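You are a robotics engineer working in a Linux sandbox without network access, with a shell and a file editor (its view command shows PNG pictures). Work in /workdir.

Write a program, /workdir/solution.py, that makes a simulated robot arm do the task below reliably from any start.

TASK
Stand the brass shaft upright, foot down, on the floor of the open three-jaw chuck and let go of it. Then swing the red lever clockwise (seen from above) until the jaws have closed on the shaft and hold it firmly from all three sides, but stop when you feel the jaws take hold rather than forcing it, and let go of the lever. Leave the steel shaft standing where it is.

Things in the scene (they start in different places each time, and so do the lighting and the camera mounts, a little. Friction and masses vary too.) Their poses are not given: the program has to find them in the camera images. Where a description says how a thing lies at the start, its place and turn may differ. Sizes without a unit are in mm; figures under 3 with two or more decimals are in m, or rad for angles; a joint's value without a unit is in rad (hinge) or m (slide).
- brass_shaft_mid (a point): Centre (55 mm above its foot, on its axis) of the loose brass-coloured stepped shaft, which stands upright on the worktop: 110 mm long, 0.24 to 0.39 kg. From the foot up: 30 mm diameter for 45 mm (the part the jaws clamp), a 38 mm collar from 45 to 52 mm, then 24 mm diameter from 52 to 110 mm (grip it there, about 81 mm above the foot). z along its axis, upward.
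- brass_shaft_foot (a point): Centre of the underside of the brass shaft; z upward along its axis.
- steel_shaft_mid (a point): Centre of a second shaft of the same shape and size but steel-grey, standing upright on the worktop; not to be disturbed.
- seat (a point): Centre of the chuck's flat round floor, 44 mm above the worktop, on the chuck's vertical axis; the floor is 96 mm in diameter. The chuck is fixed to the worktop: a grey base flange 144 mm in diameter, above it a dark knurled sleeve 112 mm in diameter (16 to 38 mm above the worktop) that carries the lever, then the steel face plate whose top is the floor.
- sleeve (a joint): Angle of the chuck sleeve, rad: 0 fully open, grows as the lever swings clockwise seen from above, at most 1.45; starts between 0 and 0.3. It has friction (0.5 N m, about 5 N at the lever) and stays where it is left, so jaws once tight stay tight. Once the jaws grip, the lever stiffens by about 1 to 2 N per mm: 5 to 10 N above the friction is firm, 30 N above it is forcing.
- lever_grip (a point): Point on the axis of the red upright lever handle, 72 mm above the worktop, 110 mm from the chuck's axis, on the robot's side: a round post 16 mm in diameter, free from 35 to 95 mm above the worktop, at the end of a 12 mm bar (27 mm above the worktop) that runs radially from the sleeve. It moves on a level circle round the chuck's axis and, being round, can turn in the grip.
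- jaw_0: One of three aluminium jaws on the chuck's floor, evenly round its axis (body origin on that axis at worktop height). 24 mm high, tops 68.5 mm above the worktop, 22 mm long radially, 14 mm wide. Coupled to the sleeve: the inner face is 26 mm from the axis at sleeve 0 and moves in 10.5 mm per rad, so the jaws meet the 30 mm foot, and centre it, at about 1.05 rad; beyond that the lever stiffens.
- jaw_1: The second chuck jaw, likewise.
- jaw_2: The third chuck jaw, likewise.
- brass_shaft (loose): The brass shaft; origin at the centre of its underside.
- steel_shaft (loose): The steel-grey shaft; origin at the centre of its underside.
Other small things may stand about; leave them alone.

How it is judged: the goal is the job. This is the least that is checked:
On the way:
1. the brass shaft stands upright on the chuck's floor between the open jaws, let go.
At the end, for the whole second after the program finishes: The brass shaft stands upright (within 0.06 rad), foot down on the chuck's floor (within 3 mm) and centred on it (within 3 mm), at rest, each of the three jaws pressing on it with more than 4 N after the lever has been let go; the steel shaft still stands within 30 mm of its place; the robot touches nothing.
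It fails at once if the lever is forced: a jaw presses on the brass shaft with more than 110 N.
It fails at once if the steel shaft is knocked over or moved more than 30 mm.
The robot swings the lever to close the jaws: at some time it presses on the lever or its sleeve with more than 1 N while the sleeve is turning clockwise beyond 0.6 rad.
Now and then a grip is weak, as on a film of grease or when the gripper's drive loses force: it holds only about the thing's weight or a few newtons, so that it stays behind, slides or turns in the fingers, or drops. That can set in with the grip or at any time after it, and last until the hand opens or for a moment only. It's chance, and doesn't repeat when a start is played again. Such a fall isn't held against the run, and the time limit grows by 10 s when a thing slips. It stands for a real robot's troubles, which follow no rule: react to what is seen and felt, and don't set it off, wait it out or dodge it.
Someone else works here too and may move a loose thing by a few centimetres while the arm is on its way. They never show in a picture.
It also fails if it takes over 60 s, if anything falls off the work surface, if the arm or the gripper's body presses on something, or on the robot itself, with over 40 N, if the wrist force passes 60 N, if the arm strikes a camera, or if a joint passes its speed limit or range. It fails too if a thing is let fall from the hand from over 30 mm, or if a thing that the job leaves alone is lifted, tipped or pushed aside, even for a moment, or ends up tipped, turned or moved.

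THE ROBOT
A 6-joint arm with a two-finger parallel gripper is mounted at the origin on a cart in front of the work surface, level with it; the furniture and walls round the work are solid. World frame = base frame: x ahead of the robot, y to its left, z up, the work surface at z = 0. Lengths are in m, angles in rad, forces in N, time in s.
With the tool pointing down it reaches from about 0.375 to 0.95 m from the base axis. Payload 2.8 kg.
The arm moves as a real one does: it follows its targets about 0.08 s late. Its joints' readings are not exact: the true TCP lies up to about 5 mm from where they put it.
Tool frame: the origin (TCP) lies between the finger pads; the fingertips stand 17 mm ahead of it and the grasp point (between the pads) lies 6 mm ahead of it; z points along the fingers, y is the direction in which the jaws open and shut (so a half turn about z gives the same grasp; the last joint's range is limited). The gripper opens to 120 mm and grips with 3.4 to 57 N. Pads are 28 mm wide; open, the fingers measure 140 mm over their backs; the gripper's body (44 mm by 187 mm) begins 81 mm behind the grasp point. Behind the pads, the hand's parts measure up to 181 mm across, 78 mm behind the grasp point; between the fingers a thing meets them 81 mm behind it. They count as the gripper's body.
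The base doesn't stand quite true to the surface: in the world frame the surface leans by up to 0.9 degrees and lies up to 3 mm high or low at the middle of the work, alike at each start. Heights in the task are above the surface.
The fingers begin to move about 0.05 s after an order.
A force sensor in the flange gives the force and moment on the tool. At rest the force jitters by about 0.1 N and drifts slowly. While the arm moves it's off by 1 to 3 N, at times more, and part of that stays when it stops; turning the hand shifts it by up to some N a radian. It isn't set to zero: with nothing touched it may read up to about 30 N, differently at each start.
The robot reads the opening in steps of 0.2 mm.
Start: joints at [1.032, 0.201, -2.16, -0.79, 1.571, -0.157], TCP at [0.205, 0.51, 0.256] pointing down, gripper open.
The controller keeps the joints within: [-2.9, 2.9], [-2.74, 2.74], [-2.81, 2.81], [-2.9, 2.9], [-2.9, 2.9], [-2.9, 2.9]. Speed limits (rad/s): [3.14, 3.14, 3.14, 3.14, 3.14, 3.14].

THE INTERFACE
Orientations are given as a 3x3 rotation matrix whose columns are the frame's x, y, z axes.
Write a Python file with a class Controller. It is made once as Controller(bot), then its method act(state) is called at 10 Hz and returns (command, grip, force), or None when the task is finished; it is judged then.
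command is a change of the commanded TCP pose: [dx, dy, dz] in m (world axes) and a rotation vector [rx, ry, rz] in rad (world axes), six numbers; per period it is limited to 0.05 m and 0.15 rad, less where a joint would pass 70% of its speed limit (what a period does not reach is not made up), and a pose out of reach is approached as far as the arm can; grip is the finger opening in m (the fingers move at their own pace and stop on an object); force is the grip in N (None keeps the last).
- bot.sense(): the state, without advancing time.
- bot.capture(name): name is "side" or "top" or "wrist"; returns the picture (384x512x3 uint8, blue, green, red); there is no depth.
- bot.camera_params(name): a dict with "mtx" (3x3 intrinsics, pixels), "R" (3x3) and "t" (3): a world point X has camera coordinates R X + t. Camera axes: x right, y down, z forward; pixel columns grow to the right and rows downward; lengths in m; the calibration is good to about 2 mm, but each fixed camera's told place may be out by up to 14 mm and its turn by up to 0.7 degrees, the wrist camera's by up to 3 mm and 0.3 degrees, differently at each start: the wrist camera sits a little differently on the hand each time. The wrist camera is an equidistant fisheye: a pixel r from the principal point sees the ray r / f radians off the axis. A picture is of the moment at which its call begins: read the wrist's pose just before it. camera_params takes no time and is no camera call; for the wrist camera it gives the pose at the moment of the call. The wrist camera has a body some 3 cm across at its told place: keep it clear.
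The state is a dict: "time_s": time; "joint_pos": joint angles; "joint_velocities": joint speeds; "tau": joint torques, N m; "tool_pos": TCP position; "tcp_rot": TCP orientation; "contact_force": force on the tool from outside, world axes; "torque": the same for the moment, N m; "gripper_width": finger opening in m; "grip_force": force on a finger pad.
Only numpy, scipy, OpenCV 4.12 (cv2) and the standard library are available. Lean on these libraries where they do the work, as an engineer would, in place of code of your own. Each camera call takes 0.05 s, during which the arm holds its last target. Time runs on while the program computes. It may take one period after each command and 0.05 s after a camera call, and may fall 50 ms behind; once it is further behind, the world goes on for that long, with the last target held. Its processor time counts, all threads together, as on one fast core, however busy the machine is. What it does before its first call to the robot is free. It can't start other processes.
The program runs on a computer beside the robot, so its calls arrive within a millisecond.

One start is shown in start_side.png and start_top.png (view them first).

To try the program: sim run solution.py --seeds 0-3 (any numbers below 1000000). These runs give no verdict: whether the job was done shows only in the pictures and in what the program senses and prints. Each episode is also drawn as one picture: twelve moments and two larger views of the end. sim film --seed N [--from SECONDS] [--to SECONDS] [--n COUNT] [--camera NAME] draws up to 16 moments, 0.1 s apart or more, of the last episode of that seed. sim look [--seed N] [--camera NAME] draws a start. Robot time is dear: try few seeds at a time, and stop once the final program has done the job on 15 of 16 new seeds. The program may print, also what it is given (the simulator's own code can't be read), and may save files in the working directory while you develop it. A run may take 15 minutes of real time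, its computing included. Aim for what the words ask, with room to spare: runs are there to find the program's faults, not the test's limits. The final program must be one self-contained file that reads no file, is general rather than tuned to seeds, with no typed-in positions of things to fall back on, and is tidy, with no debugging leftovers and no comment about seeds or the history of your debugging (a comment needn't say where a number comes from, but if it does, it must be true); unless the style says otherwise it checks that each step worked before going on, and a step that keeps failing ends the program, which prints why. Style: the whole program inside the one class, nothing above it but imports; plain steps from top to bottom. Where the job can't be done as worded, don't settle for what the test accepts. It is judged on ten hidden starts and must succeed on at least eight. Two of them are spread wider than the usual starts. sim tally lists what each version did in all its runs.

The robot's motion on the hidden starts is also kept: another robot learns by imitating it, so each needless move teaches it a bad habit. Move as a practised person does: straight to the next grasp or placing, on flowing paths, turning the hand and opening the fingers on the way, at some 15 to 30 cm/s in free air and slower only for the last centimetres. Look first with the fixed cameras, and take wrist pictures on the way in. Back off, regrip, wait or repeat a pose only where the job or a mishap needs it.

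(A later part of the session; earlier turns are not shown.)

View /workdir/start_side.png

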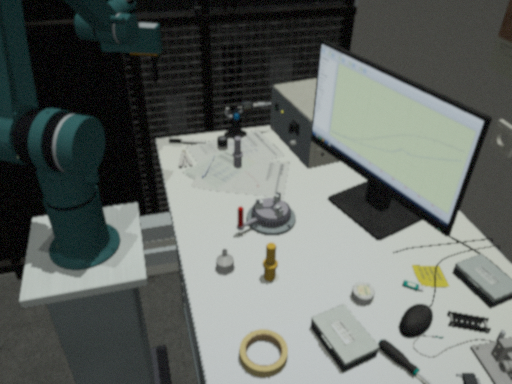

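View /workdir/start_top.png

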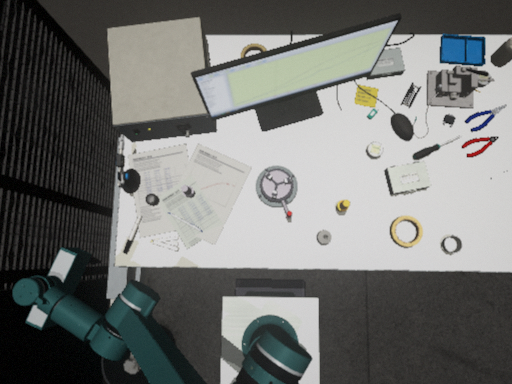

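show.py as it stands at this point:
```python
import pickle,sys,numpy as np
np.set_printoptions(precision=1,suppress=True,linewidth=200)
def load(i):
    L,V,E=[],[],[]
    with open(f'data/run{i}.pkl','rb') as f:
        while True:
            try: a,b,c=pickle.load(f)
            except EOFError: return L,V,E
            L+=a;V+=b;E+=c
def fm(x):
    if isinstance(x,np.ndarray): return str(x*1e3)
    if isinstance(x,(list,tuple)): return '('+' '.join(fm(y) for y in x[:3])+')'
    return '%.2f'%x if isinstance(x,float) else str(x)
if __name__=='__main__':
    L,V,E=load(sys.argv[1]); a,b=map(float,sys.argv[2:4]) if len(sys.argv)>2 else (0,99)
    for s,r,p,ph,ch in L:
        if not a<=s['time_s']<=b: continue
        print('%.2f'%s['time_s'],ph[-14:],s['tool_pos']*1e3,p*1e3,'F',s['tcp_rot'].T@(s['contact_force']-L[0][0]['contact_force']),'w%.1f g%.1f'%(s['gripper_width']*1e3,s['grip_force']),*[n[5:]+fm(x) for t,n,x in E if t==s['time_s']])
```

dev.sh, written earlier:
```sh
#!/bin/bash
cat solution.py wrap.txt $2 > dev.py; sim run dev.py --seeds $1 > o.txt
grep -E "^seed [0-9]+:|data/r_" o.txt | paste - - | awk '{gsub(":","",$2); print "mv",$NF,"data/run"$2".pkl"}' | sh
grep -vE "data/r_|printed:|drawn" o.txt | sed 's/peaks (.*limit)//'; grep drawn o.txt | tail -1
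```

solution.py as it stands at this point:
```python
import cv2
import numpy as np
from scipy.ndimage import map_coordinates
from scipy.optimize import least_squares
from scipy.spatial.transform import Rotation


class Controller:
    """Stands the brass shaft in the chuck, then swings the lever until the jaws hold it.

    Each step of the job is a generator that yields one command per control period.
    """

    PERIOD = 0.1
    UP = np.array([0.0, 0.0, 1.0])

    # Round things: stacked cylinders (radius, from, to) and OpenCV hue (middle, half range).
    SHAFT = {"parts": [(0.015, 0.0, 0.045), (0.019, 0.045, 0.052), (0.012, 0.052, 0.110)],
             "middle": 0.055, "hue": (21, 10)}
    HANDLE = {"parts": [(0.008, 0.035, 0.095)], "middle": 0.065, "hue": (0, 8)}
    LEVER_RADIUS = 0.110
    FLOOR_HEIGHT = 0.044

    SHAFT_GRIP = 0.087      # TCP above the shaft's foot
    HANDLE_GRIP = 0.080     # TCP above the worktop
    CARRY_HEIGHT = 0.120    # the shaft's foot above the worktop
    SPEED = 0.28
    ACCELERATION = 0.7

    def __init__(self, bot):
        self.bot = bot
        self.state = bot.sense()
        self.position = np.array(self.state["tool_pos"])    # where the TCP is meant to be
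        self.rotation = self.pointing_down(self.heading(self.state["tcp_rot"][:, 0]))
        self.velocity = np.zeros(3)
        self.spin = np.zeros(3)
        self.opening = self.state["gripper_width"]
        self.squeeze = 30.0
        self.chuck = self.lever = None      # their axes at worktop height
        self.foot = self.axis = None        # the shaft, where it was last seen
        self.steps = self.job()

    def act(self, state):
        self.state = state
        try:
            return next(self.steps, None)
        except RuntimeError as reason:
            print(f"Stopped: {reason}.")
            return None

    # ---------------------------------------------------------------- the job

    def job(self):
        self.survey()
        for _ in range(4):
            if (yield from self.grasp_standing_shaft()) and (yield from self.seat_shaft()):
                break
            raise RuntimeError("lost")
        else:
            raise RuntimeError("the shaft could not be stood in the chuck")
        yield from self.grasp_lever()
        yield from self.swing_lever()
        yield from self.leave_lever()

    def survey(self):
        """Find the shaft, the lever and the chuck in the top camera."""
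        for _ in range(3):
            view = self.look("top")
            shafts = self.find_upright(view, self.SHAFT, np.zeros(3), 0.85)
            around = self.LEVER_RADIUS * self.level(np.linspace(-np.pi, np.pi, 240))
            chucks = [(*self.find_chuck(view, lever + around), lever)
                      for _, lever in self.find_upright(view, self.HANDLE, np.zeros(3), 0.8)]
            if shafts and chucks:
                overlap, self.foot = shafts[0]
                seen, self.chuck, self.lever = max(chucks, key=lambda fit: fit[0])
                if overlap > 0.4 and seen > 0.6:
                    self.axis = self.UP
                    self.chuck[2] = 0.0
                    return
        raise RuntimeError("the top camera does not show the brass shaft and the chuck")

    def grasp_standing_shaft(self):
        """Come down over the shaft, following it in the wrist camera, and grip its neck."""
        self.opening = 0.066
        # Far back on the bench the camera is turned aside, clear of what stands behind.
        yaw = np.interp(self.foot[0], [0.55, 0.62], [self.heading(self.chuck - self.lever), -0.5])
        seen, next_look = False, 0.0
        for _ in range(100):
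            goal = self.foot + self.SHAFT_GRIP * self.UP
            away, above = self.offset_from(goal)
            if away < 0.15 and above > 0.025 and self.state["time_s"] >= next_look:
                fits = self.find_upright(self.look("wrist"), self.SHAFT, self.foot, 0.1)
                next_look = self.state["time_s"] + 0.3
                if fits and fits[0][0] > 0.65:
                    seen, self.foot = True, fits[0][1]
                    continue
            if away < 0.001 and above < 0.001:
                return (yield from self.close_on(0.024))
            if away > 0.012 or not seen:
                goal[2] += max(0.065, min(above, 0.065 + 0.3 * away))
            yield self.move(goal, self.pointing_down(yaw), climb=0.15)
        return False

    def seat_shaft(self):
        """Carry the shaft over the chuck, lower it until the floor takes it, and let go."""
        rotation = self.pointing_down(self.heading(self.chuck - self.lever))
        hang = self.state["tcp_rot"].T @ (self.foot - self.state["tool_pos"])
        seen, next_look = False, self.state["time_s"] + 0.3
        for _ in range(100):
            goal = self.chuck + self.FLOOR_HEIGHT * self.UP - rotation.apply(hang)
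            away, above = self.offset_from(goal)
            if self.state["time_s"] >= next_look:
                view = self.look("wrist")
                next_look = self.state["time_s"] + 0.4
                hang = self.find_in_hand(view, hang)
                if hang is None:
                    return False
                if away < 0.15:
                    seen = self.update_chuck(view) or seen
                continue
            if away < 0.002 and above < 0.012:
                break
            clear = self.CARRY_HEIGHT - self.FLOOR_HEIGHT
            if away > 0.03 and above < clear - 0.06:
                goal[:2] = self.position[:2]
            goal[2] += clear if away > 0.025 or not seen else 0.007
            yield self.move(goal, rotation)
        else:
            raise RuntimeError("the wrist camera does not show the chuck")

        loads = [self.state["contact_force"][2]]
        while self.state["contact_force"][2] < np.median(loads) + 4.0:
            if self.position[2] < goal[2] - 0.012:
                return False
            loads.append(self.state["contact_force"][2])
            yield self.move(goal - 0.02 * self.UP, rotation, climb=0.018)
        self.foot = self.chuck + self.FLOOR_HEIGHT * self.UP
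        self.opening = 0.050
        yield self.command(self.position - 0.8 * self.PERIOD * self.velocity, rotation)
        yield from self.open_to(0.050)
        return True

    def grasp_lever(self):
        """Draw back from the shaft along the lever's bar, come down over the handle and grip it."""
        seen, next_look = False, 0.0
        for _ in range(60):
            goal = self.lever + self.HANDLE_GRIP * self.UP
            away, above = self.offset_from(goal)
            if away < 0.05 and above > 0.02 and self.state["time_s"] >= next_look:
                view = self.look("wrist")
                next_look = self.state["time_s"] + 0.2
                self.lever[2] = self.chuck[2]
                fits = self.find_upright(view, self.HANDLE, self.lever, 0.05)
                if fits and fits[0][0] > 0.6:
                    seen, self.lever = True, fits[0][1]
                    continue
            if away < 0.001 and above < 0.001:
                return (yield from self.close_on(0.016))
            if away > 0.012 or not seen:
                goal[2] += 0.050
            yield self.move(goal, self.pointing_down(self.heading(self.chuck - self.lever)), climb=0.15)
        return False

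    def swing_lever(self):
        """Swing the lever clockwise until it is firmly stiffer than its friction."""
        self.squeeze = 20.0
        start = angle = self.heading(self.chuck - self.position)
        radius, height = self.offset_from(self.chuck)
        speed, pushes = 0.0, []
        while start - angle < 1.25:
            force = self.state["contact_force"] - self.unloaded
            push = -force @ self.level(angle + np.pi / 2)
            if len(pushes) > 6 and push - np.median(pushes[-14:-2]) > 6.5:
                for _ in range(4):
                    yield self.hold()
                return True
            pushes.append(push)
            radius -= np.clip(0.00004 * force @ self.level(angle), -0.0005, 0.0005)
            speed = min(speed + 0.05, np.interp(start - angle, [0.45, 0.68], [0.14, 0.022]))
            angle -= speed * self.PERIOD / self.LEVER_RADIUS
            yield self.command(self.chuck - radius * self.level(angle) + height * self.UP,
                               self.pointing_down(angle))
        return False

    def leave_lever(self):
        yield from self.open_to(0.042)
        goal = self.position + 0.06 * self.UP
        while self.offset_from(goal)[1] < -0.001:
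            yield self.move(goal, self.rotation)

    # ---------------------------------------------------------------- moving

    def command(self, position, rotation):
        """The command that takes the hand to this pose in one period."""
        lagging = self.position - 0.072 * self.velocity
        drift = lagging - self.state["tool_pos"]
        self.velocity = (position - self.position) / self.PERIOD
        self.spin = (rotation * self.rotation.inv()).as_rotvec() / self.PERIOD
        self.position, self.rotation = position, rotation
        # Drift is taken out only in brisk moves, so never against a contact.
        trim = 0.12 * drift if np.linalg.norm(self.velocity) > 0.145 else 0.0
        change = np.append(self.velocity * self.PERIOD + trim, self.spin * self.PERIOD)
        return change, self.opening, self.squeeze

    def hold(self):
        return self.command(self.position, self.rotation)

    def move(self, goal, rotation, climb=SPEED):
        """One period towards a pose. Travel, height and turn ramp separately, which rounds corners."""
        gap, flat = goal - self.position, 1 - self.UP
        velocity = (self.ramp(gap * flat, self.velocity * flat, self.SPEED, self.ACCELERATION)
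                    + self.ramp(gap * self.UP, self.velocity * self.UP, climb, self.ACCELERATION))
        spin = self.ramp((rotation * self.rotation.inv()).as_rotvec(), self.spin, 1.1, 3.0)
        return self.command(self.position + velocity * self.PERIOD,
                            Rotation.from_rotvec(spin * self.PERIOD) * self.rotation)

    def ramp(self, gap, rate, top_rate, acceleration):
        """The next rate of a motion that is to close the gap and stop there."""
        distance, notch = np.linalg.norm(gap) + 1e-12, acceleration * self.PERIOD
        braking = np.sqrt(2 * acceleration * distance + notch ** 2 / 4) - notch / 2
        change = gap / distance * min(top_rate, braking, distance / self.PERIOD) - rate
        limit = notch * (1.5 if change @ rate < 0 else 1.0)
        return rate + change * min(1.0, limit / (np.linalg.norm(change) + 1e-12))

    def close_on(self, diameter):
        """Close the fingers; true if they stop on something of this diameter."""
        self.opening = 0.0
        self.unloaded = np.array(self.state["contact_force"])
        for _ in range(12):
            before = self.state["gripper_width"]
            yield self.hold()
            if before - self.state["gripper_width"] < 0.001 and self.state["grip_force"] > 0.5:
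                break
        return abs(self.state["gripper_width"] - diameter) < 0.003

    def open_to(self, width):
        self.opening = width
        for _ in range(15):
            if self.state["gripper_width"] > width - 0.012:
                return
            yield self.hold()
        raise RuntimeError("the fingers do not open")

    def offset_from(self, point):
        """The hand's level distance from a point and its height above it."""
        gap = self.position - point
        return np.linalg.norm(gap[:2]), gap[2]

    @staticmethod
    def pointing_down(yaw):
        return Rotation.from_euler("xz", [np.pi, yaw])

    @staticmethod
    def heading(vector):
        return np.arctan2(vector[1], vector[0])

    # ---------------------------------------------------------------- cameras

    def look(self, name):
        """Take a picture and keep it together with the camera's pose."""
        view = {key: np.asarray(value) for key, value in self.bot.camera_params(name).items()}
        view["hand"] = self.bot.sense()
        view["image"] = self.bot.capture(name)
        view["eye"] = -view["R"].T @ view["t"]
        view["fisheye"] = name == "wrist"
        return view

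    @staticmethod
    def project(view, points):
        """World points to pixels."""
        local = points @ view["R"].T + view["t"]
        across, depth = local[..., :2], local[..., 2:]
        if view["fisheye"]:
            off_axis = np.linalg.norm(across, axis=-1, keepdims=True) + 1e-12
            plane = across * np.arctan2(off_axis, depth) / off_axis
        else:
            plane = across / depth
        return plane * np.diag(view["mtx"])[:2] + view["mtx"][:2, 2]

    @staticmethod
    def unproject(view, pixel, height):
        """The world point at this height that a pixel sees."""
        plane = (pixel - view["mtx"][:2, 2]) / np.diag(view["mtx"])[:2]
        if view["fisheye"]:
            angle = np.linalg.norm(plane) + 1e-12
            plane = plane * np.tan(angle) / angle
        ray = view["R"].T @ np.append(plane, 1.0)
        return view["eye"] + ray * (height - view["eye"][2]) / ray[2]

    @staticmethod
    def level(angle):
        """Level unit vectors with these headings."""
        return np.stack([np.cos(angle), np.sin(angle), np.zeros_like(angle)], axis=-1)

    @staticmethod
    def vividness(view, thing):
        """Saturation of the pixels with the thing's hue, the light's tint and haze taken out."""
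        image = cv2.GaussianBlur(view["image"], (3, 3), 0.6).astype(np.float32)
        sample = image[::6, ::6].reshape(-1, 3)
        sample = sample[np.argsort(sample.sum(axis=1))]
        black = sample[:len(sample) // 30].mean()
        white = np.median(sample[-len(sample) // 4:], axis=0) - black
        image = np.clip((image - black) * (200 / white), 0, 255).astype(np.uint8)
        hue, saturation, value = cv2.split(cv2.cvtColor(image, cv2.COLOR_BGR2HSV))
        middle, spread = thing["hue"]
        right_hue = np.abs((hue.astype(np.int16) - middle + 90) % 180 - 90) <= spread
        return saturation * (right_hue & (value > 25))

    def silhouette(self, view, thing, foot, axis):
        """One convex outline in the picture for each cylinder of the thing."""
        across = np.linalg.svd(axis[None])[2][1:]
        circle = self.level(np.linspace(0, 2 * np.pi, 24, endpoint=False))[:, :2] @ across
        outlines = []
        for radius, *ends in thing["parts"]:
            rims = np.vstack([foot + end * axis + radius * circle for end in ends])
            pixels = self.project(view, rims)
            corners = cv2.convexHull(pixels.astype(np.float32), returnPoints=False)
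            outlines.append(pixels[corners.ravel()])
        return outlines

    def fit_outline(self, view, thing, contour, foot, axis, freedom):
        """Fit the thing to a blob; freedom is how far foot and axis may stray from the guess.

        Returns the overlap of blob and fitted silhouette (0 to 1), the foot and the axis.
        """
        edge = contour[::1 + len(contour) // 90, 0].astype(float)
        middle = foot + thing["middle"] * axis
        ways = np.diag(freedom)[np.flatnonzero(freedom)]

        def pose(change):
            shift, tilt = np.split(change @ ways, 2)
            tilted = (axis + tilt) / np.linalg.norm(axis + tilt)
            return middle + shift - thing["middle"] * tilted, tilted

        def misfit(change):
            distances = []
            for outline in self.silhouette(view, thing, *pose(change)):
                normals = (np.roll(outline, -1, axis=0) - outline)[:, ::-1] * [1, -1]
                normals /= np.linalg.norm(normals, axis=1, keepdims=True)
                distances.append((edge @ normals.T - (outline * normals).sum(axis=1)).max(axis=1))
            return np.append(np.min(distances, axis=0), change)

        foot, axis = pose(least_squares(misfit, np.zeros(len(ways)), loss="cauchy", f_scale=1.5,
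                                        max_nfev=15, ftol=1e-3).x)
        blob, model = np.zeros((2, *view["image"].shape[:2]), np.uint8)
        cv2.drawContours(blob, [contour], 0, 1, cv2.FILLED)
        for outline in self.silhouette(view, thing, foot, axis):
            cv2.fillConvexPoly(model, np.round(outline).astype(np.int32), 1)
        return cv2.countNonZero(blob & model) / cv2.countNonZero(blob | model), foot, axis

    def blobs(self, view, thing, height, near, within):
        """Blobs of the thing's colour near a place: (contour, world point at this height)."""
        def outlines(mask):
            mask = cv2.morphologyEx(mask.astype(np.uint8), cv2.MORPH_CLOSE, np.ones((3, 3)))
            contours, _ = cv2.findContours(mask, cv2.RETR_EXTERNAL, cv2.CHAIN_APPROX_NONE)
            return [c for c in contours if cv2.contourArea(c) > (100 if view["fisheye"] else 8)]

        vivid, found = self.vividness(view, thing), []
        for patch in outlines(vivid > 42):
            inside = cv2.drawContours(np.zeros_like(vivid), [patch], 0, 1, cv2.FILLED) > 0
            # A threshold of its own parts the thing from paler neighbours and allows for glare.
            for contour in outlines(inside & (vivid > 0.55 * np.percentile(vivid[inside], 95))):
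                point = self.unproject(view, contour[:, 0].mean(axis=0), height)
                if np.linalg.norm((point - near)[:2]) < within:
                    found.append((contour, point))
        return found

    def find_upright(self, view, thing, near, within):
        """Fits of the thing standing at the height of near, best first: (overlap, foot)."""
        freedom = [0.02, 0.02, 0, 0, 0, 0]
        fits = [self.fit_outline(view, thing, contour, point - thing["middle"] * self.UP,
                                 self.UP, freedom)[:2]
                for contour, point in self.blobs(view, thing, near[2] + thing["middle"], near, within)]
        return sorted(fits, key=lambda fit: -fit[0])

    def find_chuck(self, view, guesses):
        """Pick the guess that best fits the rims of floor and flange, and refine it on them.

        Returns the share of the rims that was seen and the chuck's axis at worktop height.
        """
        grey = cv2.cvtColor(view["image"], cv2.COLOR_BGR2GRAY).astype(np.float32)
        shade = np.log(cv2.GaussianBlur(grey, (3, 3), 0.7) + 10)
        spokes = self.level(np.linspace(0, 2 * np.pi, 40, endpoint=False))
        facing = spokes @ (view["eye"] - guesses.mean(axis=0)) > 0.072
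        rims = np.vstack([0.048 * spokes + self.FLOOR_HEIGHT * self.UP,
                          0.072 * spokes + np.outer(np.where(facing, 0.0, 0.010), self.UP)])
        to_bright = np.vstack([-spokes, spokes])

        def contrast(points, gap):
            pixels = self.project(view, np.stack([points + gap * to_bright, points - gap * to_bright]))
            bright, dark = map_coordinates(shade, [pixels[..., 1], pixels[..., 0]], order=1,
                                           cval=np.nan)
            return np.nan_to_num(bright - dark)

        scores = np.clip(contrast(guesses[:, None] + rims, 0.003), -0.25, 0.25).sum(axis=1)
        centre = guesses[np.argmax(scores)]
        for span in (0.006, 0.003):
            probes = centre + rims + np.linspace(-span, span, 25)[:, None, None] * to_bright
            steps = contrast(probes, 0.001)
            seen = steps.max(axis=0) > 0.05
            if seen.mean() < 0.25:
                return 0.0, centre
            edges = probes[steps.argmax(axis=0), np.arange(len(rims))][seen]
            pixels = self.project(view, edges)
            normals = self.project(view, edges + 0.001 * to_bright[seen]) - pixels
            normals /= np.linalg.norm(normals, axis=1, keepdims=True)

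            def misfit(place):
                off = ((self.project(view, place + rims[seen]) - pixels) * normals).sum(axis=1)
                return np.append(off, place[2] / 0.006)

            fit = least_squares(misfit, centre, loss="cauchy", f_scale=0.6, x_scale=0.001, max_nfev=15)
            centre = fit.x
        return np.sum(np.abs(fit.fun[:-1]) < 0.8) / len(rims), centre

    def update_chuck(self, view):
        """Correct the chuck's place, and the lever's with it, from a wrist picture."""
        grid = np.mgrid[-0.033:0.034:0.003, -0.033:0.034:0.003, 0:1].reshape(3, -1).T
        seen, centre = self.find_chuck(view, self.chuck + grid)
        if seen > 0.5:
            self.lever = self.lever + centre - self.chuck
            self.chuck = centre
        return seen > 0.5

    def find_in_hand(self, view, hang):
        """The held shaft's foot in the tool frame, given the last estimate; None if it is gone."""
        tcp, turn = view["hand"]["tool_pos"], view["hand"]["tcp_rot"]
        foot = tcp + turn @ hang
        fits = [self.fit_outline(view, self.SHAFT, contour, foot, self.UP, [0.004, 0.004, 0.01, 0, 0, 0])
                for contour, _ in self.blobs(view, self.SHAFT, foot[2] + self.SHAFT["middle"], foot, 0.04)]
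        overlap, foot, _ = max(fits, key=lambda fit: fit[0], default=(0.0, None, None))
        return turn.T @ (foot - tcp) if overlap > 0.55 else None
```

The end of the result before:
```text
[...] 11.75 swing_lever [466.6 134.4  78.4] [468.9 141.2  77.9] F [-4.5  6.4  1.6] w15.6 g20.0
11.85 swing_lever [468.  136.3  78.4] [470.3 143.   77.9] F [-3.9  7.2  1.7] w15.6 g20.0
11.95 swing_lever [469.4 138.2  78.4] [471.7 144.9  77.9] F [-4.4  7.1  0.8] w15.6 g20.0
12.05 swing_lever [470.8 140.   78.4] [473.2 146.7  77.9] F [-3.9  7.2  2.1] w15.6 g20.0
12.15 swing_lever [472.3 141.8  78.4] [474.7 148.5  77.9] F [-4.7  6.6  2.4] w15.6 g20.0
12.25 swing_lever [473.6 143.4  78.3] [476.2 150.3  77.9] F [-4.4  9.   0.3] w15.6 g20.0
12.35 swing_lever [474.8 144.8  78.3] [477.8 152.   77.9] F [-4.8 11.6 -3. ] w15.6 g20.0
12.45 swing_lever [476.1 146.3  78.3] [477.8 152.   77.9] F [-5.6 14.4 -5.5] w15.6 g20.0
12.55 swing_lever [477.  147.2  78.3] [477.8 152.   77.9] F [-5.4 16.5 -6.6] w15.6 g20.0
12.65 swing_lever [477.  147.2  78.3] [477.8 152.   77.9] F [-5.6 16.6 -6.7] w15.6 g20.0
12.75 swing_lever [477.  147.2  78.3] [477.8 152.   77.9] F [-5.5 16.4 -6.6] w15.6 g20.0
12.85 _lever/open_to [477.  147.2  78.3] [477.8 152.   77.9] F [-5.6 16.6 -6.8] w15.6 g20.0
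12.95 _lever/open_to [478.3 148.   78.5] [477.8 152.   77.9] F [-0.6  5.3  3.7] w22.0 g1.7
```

```bash
cd /workdir; cat > t4.py <<'E'
import cv2,numpy as np,sys
from show import load
from solution import Controller
c=Controller.__new__(Controller); rows=[]
for i in (0,1,2):
    L,V,E=load(i); row=[]; W=[v for v in V if v['fisheye'] and .02<v['hand']['gripper_width']<.026]
    H=[x[0] for t,n,x in E if n=='find_in_hand']
    for v,h in list(zip(W,H))[1:6]:
        foot=v['hand']['tool_pos']+v['hand']['tcp_rot']@h
        im=cv2.resize(v['image'][170:330,160:270],None,fx=3,fy=3,interpolation=cv2.INTER_CUBIC); im=cv2.convertScaleAbs(im,alpha=1.5)
        T=lambda p:((p-[160,170])*3+1).astype(np.int32)
        cv2.polylines(im,[T(o) for o in c.silhouette(v,c.SHAFT,foot,c.UP)],1,(0,255,0))
        cv2.polylines(im,[T(o[:,0]) for o,_ in c.blobs(v,c.SHAFT,foot[2]+.055,foot,.04)],1,(255,0,255)); row.append(im)
    rows.append(np.hstack(row))
cv2.imwrite('pics/z.png',np.vstack(rows))
E
python3 t4.py
```

View /workdir/pics/z.png

```text
Traceback (most recent call last):
  File "/workdir/t4.py", line 15, in <module>
    cv2.imwrite('pics/z.png',np.vstack(rows))
                             ~~~~~~~~~^^^^^^
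ValueError: all the input array dimensions except for the concatenation axis must match exactly, but along dimension 1, the array at index 0 has size 1320 and the array at index 1 has size 1650
```

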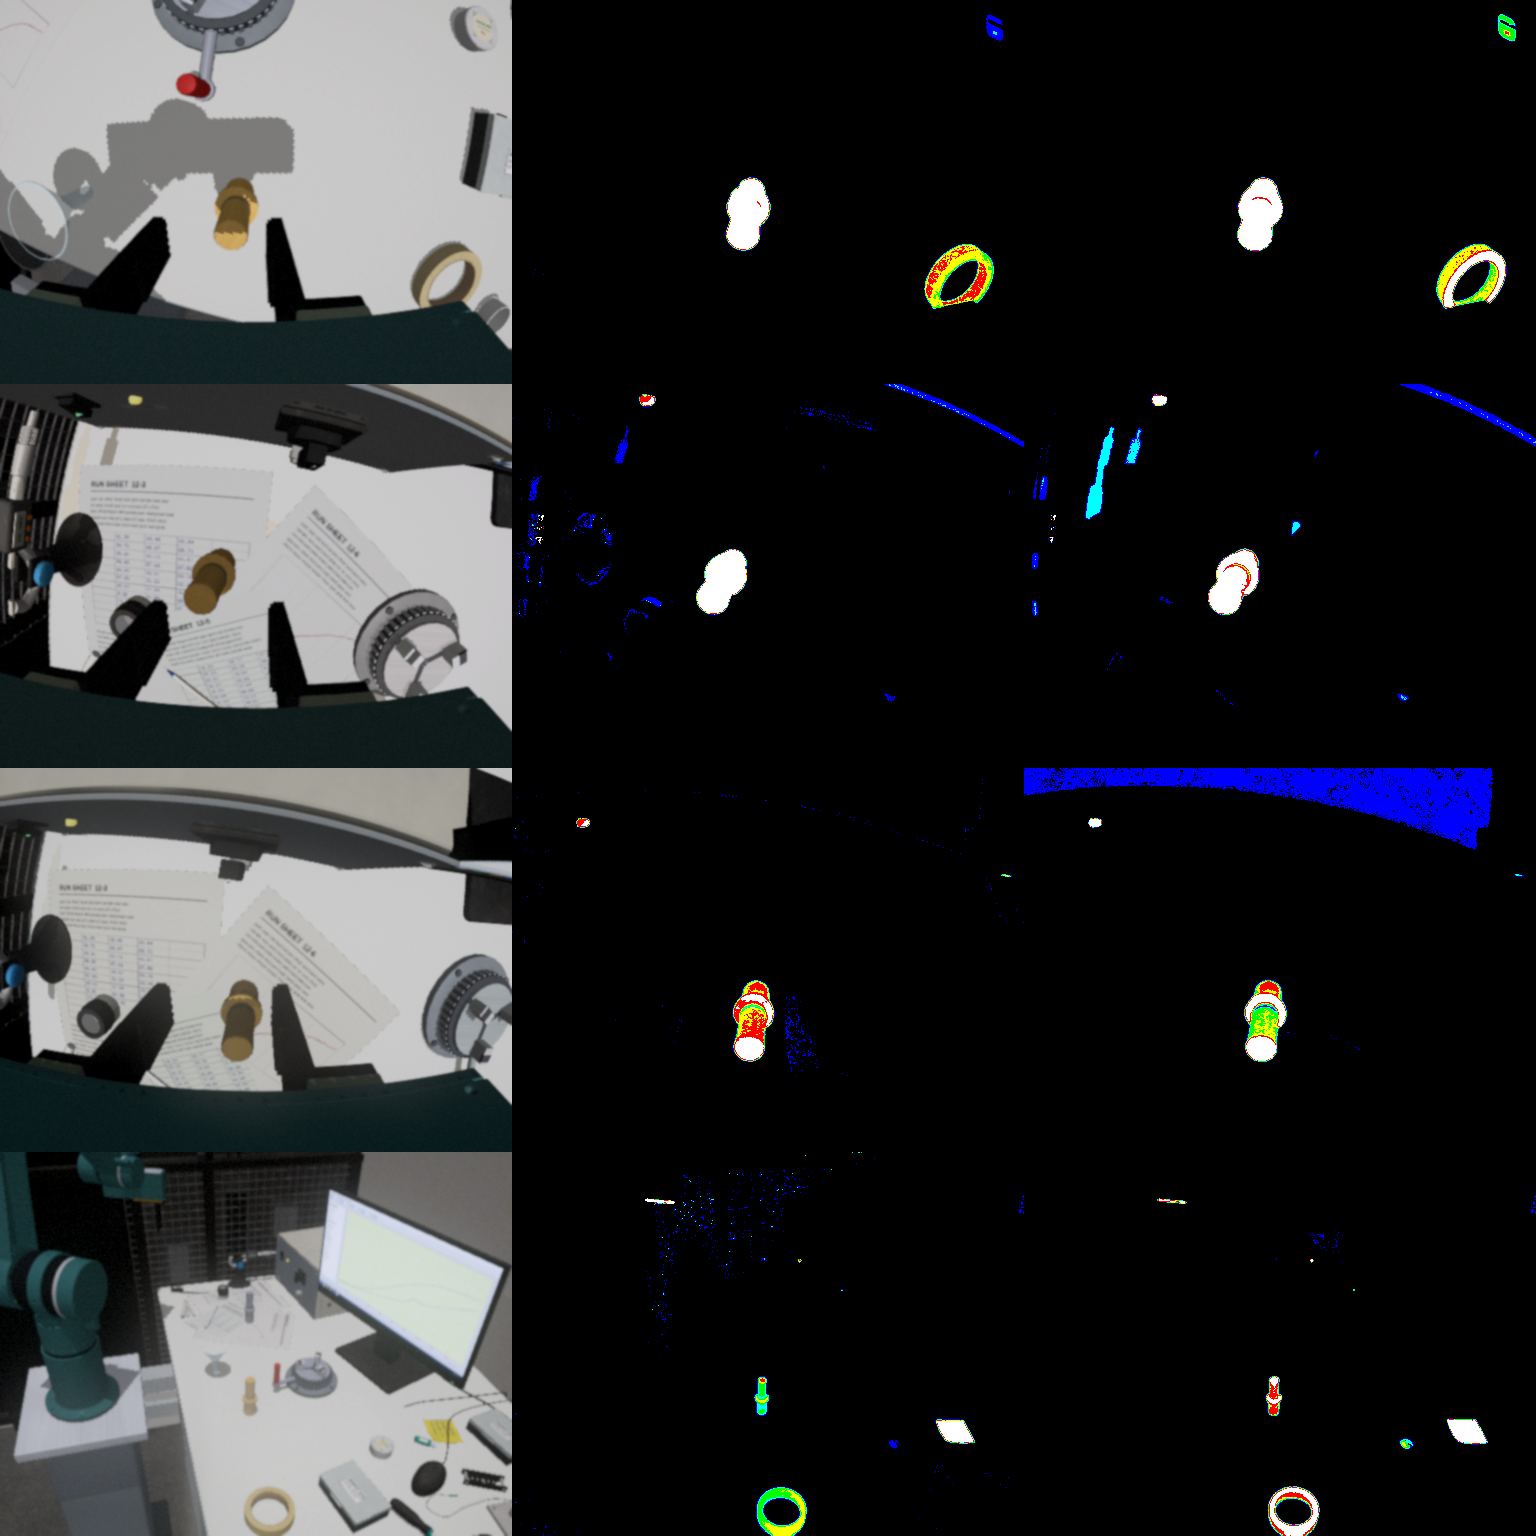

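```bash
cd /workdir; sed -i 's/\[1:6\]/[-4:]/' t4.py; python3 t4.py
```

View /workdir/pics/z.png

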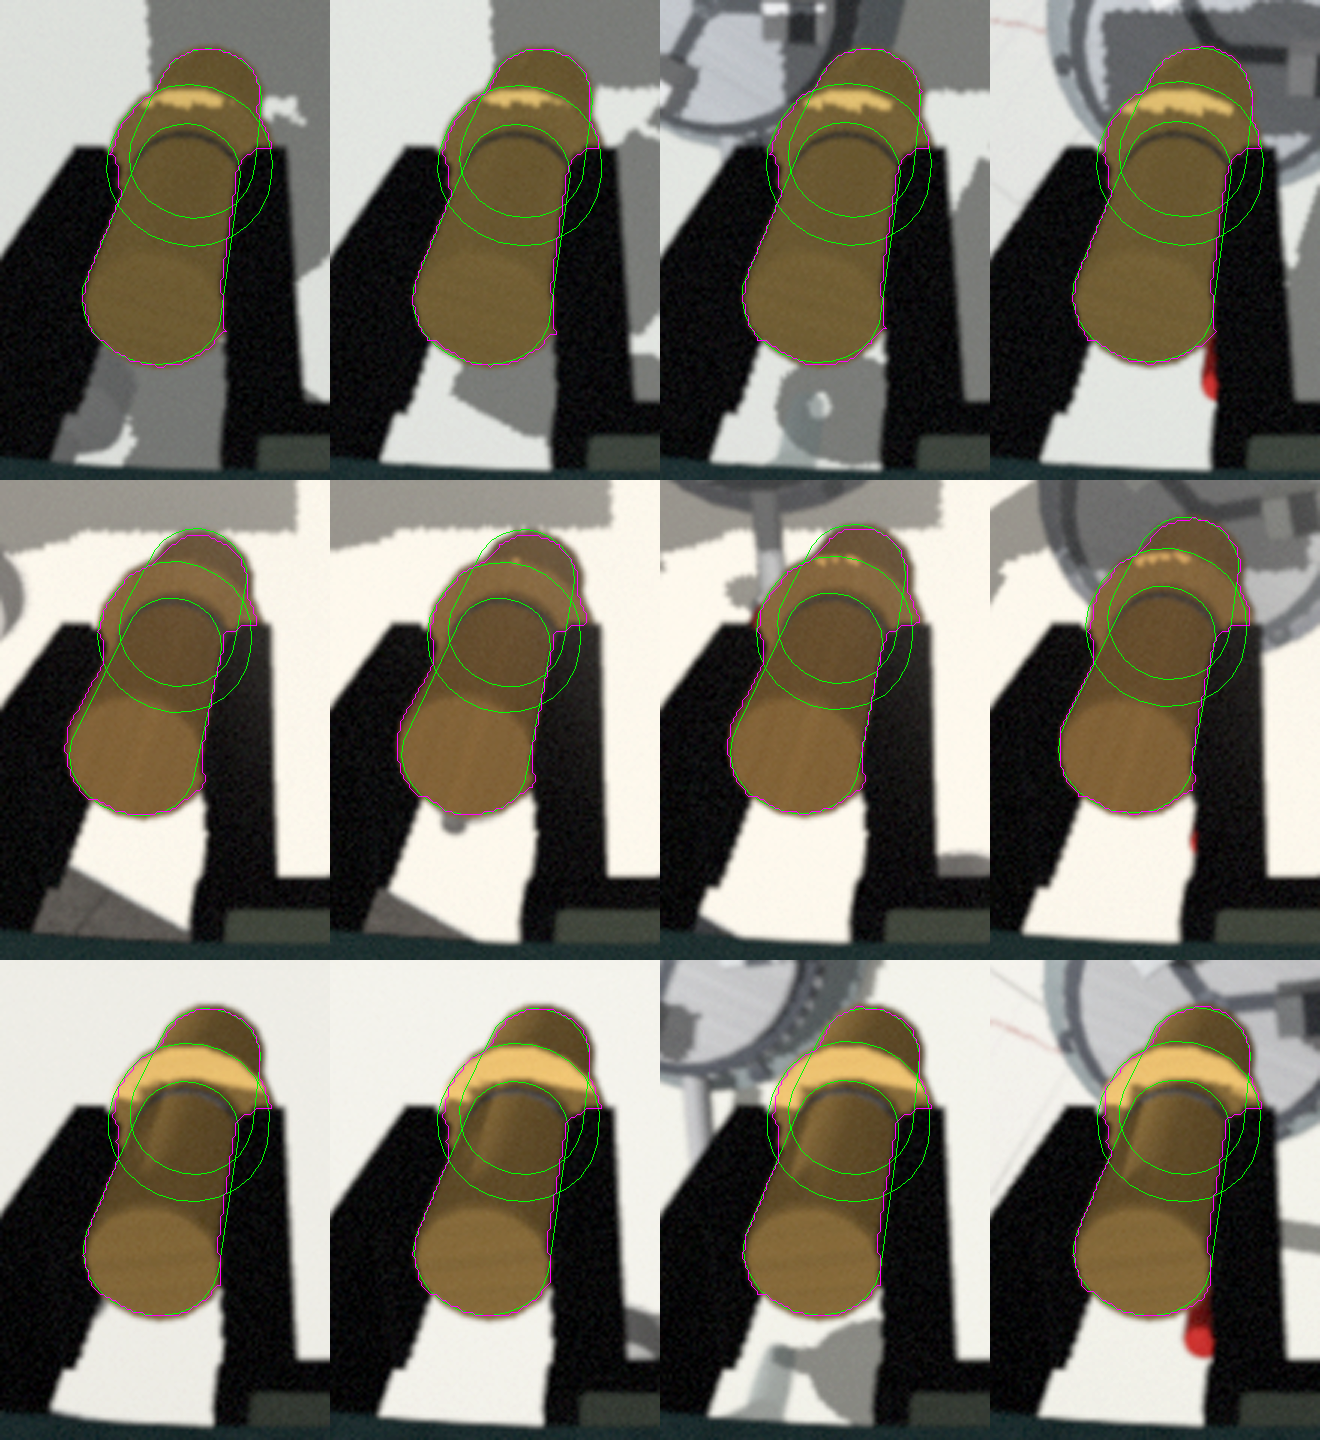

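```bash
cd /workdir; cat > ed.py <<'E'
import re
s=open('solution.py').read()
def rep(a,b):
    global s
    assert s.count(a)==1,(s.count(a),a); s=s.replace(a,b)
def meth(name,text):
    global s
    m=re.search(r'(    @staticmethod\n)?    def %s\(.*?(?=\n    def |\n    @static|\n    # ---|\Z)'%name,s,re.S); s=s[:m.start()]+text.lstrip('\n')+s[m.end():]
def save(): open('solution.py','w').write(s)
E
python3 - <<'E'
from ed import *
meth('vividness','''
    @staticmethod
    def colour_of(view, thing):
        """Saturation and chroma where the hue is the thing's, light tint and haze taken out."""
        image = cv2.GaussianBlur(view["image"], (3, 3), 0.6)
        sample = image[::6, ::6].reshape(-1, 3).astype(float)
        sample = sample[np.argsort(sample.sum(axis=1))]
        black = sample[:len(sample) // 30].mean()
        gain = 200 / (np.median(sample[-len(sample) // 4:], axis=0) - black)
        image = cv2.transform(image, np.column_stack([np.diag(gain), -black * gain]))
        hue, saturation, value = cv2.split(cv2.cvtColor(image, cv2.COLOR_BGR2HSV))
        middle, spread = thing["hue"]
        right_hue = np.abs((hue.astype(np.int16) - middle + 90) % 180 - 90) <= spread
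        saturation = saturation * (right_hue & (value > 25))
        return saturation, cv2.multiply(saturation, value, scale=1 / 255)
''')
meth('blobs','''
    def blobs(self, view, thing, height, near, within):
        """Blobs of the thing's colour near a place: (contour, world point at this height)."""
        def outlines(mask):
            mask = cv2.morphologyEx(mask.astype(np.uint8), cv2.MORPH_CLOSE, np.ones((3, 3)))
            contours, _ = cv2.findContours(mask, cv2.RETR_EXTERNAL, cv2.CHAIN_APPROX_NONE)
            return [c for c in contours if cv2.contourArea(c) > (100 if view["fisheye"] else 8)]

        saturation, chroma = self.colour_of(view, thing)
        found = []
        for patch in outlines(saturation > 42):
            # Saturation parts the thing from paler neighbours; half its chroma marks its edge.
            inside = cv2.drawContours(np.zeros_like(chroma), [patch], 0, 1, cv2.FILLED)
            core = inside & (saturation > 0.55 * np.percentile(saturation[inside > 0], 95))
            rim = cv2.dilate(core, np.ones((5, 5))) & (chroma > 0.5 * np.median(chroma[core > 0]))
            for contour in outlines(rim | cv2.erode(core, np.ones((5, 5)))):
                point = self.unproject(view, contour[:, 0].mean(axis=0), height)
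                if np.linalg.norm((point - near)[:2]) < within:
                    found.append((contour, point))
        return found
''')
rep("axis=0), change)","axis=0) + 0.4, change)")
meth('command','''
    def command(self, position, rotation):
        """The command that takes the hand to this pose in one period."""
        shift, turn = position - self.position, (rotation * self.rotation.inv()).as_rotvec()
        self.position, self.rotation = position, rotation
        self.velocity, self.spin = shift / self.PERIOD, turn / self.PERIOD
        return np.append(shift, turn), self.opening, self.squeeze
''')
rep('np.array(self.state["tool_pos"])    # where the TCP is meant to be','self.state["tool_pos"] + self.START_SAG    # the commanded TCP pose')
rep("    SPEED = 0.28","    START_SAG = np.array([0.002, 0.0035, 0.004])    # the arm starts this far short of its target\n    SPEED = 0.28")
rep('''        self.unloaded = np.array(self.state["contact_force"])
        for _ in range(12):
            before = self.state["gripper_width"]
''','''        for _ in range(12):
            before = self.state["gripper_width"]
            if before > diameter + 0.012:
                self.unloaded = np.array(self.state["contact_force"])
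''')
rep('''grip it."""
        seen, next''','''grip it."""
        self.squeeze = 14.0
        seen, next''')
meth('swing_lever','''
    def swing_lever(self):
        """Swing the lever clockwise until it is firmly stiffer than its friction."""
        start = angle = self.heading(self.chuck - self.position)
        radius, height = self.offset_from(self.chuck)

        def load():
            """Force on the hand: against the swing, towards the chuck, upward."""
            force = self.state["contact_force"] - self.unloaded
            return force @ self.level(angle - np.pi / 2), force @ self.level(angle), force[2]

        speed, pushes = 0.0, []
        while start - angle < 1.25:
            push, inward, upward = load()
            speed = min(speed + 0.05, np.interp(start - angle, [0.48, 0.70], [0.14, 0.022]))
            friction = np.median(pushes[-14:-1]) if len(pushes) > 6 else 8.0
            if push > friction + 4.0:
                yield self.hold()
                yield self.hold()
                if load()[0] > friction + 6.0:
                    print("swing", start - angle, friction, load()[0] - friction)
                    return True
                speed = 0.012
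            pushes.append(push)
            # Giving way across the swing keeps the hand on the lever's true circle.
            radius -= np.clip(0.00004 * inward, -0.0005, 0.0005)
            height += np.clip(0.00002 * upward, -0.0003, 0.0003)
            angle -= speed * self.PERIOD / self.LEVER_RADIUS
            yield self.command(self.chuck - radius * self.level(angle) + height * self.UP,
                               self.pointing_down(angle))
        return False
''')
save()
E
cat > t5.py <<'E'
import numpy as np,sys
from show import load
from solution import Controller
c=Controller.__new__(Controller)
for i in sys.argv[1:]:
    L,V,E=load(i); h=np.array([0,0,.087]); o=[]
    for v in V:
        if v['fisheye'] and .02<v['hand']['gripper_width']<.026:
            r=c.find_in_hand(v,h); o.append(None if r is None else r*1e3)
    z=[(s['tool_pos'][2]-ch[2]-.044)*1e3 for s,r,p,ph,ch in L if ph.endswith('shaft/open_to')][:1]
    print(i,*o,'true',np.array(z))
E
python3 t5.py 0 1 2; ./dev.sh 3-10; python3 t5.py 3 4 5 6 7 8 9 10
```

```text
0 [-3.9  0.8 89.8] [-3.8  0.7 90.1] [-4.   0.8 91. ] [-3.8  0.5 90.1] [-3.6  0.7 89.1] true [85.9]
1 [ 0.2 -1.9 90.1] [-1.9 -3.4 93.8] [ -6.3  -3.9 102.1] [ -7.   -4.9 103. ] [ -5.3  -4.5 100.7] [-2.2 -3.2 96.4] true [88.8]
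2 [-3.8  0.5 92.3] [-4.4 -0.2 92.5] [-4.2  0.4 93.2] [-4.1  0.2 93. ] [-4.   0.1 91.7] [-3.8  0.4 91.5] true [87.7]
seed 3: ran (13.75 s)
  : {'wrist_N': 25.7, 'joint_speed': 0.48}; upsets: ['brass_shaft was moved 25 mm at 2.7 s']
    swing 1.0166287338475146 8.151612431984239 6.322127594896656
seed 4: ran (13.45 s)
  : {'wrist_N': 17.22, 'joint_speed': 0.5}
    swing 0.9310389517288068 3.4947019481365276 7.034218445669551
seed 5: ran (11.7 s)
  : {'wrist_N': 20.55, 'joint_speed': 0.5}
    swing 0.8710389517288067 7.583427806797206 7.543711474523344
seed 6: ran (12.25 s)
  : {'wrist_N': 28.87, 'joint_speed': 0.5}
    swing 0.8801739821547213 8.829738399741798 6.760801709584257
seed 7: ran (14.9 s)
  : {'wrist_N': 13.91, 'joint_speed': 0.5}
    swing 1.0110389517288068 7.460452051700118 6.183017917101379
seed 8: ran (13.05 s)
  : {'wrist_N': 19.83, 'joint_speed': 0.5}; upsets: ['brass_shaft was moved 16 mm at 1.5 s']
    swing 1.1019480426378976 0.9071889975945541 7.131997127156355
seed 9: ran (12.1 s)
  : {'wrist_N': 29.35, 'joint_speed': 0.49}; upsets: ['brass_shaft was moved 22 mm at 1.6 s']
    swing 0.9510389517288067 7.465002307333118 7.705771669590729
seed 10: ran (12.8 s)
  : {'wrist_N': 21.12, 'joint_speed': 0.5}
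    swing 0.9310389517288068 5.168265694992278 6.557139029500472
8 run
seed 10 drawn, picture: /workdir/pics/film_32_10.png
3 [-0.7 -0.  89.2] [-1.3 -0.4 89.6] [-1.   0.1 89.4] [-1.  -0.1 89.8] true [83.4]
4 [-4.5 -0.4 96.4] [-4.6 -0.6 96.4] [-4.4 -0.7 95.6] [-4.1 -0.4 95.2] [-3.7 -0.2 94.3] true [90.1]
5 [-6.8 -0.3 99.1] [-6.8  0.  98.3] [-6.6  0.1 97.1] [-6.2  0.3 96.1] [-5.9  0.5 96.2] true [90.3]
6 [-5.7 -0.1 95.8] [-6.  0. 96.] [-5.8  0.3 94.9] [-5.4  0.4 94.5] [-5.8  0.3 95.2] true [86.6]
7 [-1.9 -0.6 91.1] [-2.3 -1.7 90.7] [-2.6 -0.9 92.4] [-2.2 -0.9 91.5] [-2.  -1.1 90. ] [-1.6 -1.  89.5] [-1.1 -0.7 88.8] true [86.6]
8 [-4.3 -2.1 96.9] [-4.1 -1.7 95.1] [-4.1 -1.3 96. ] [-3.  -1.1 93.5] [-2.6 -1.  92.4] true [88.5]
9 [-5.2  0.3 95. ] [-5.3  0.7 95.2] [-5.3  1.  94.9] [-5.   1.1 93.9] [-4.7  1.1 93. ] true [89.5]
10 [-4.8 -2.  96.3] [-5.  -2.2 96.5] [-4.9 -2.2 96.3] [-5.2 -2.3 96.8] true [90.6]
```

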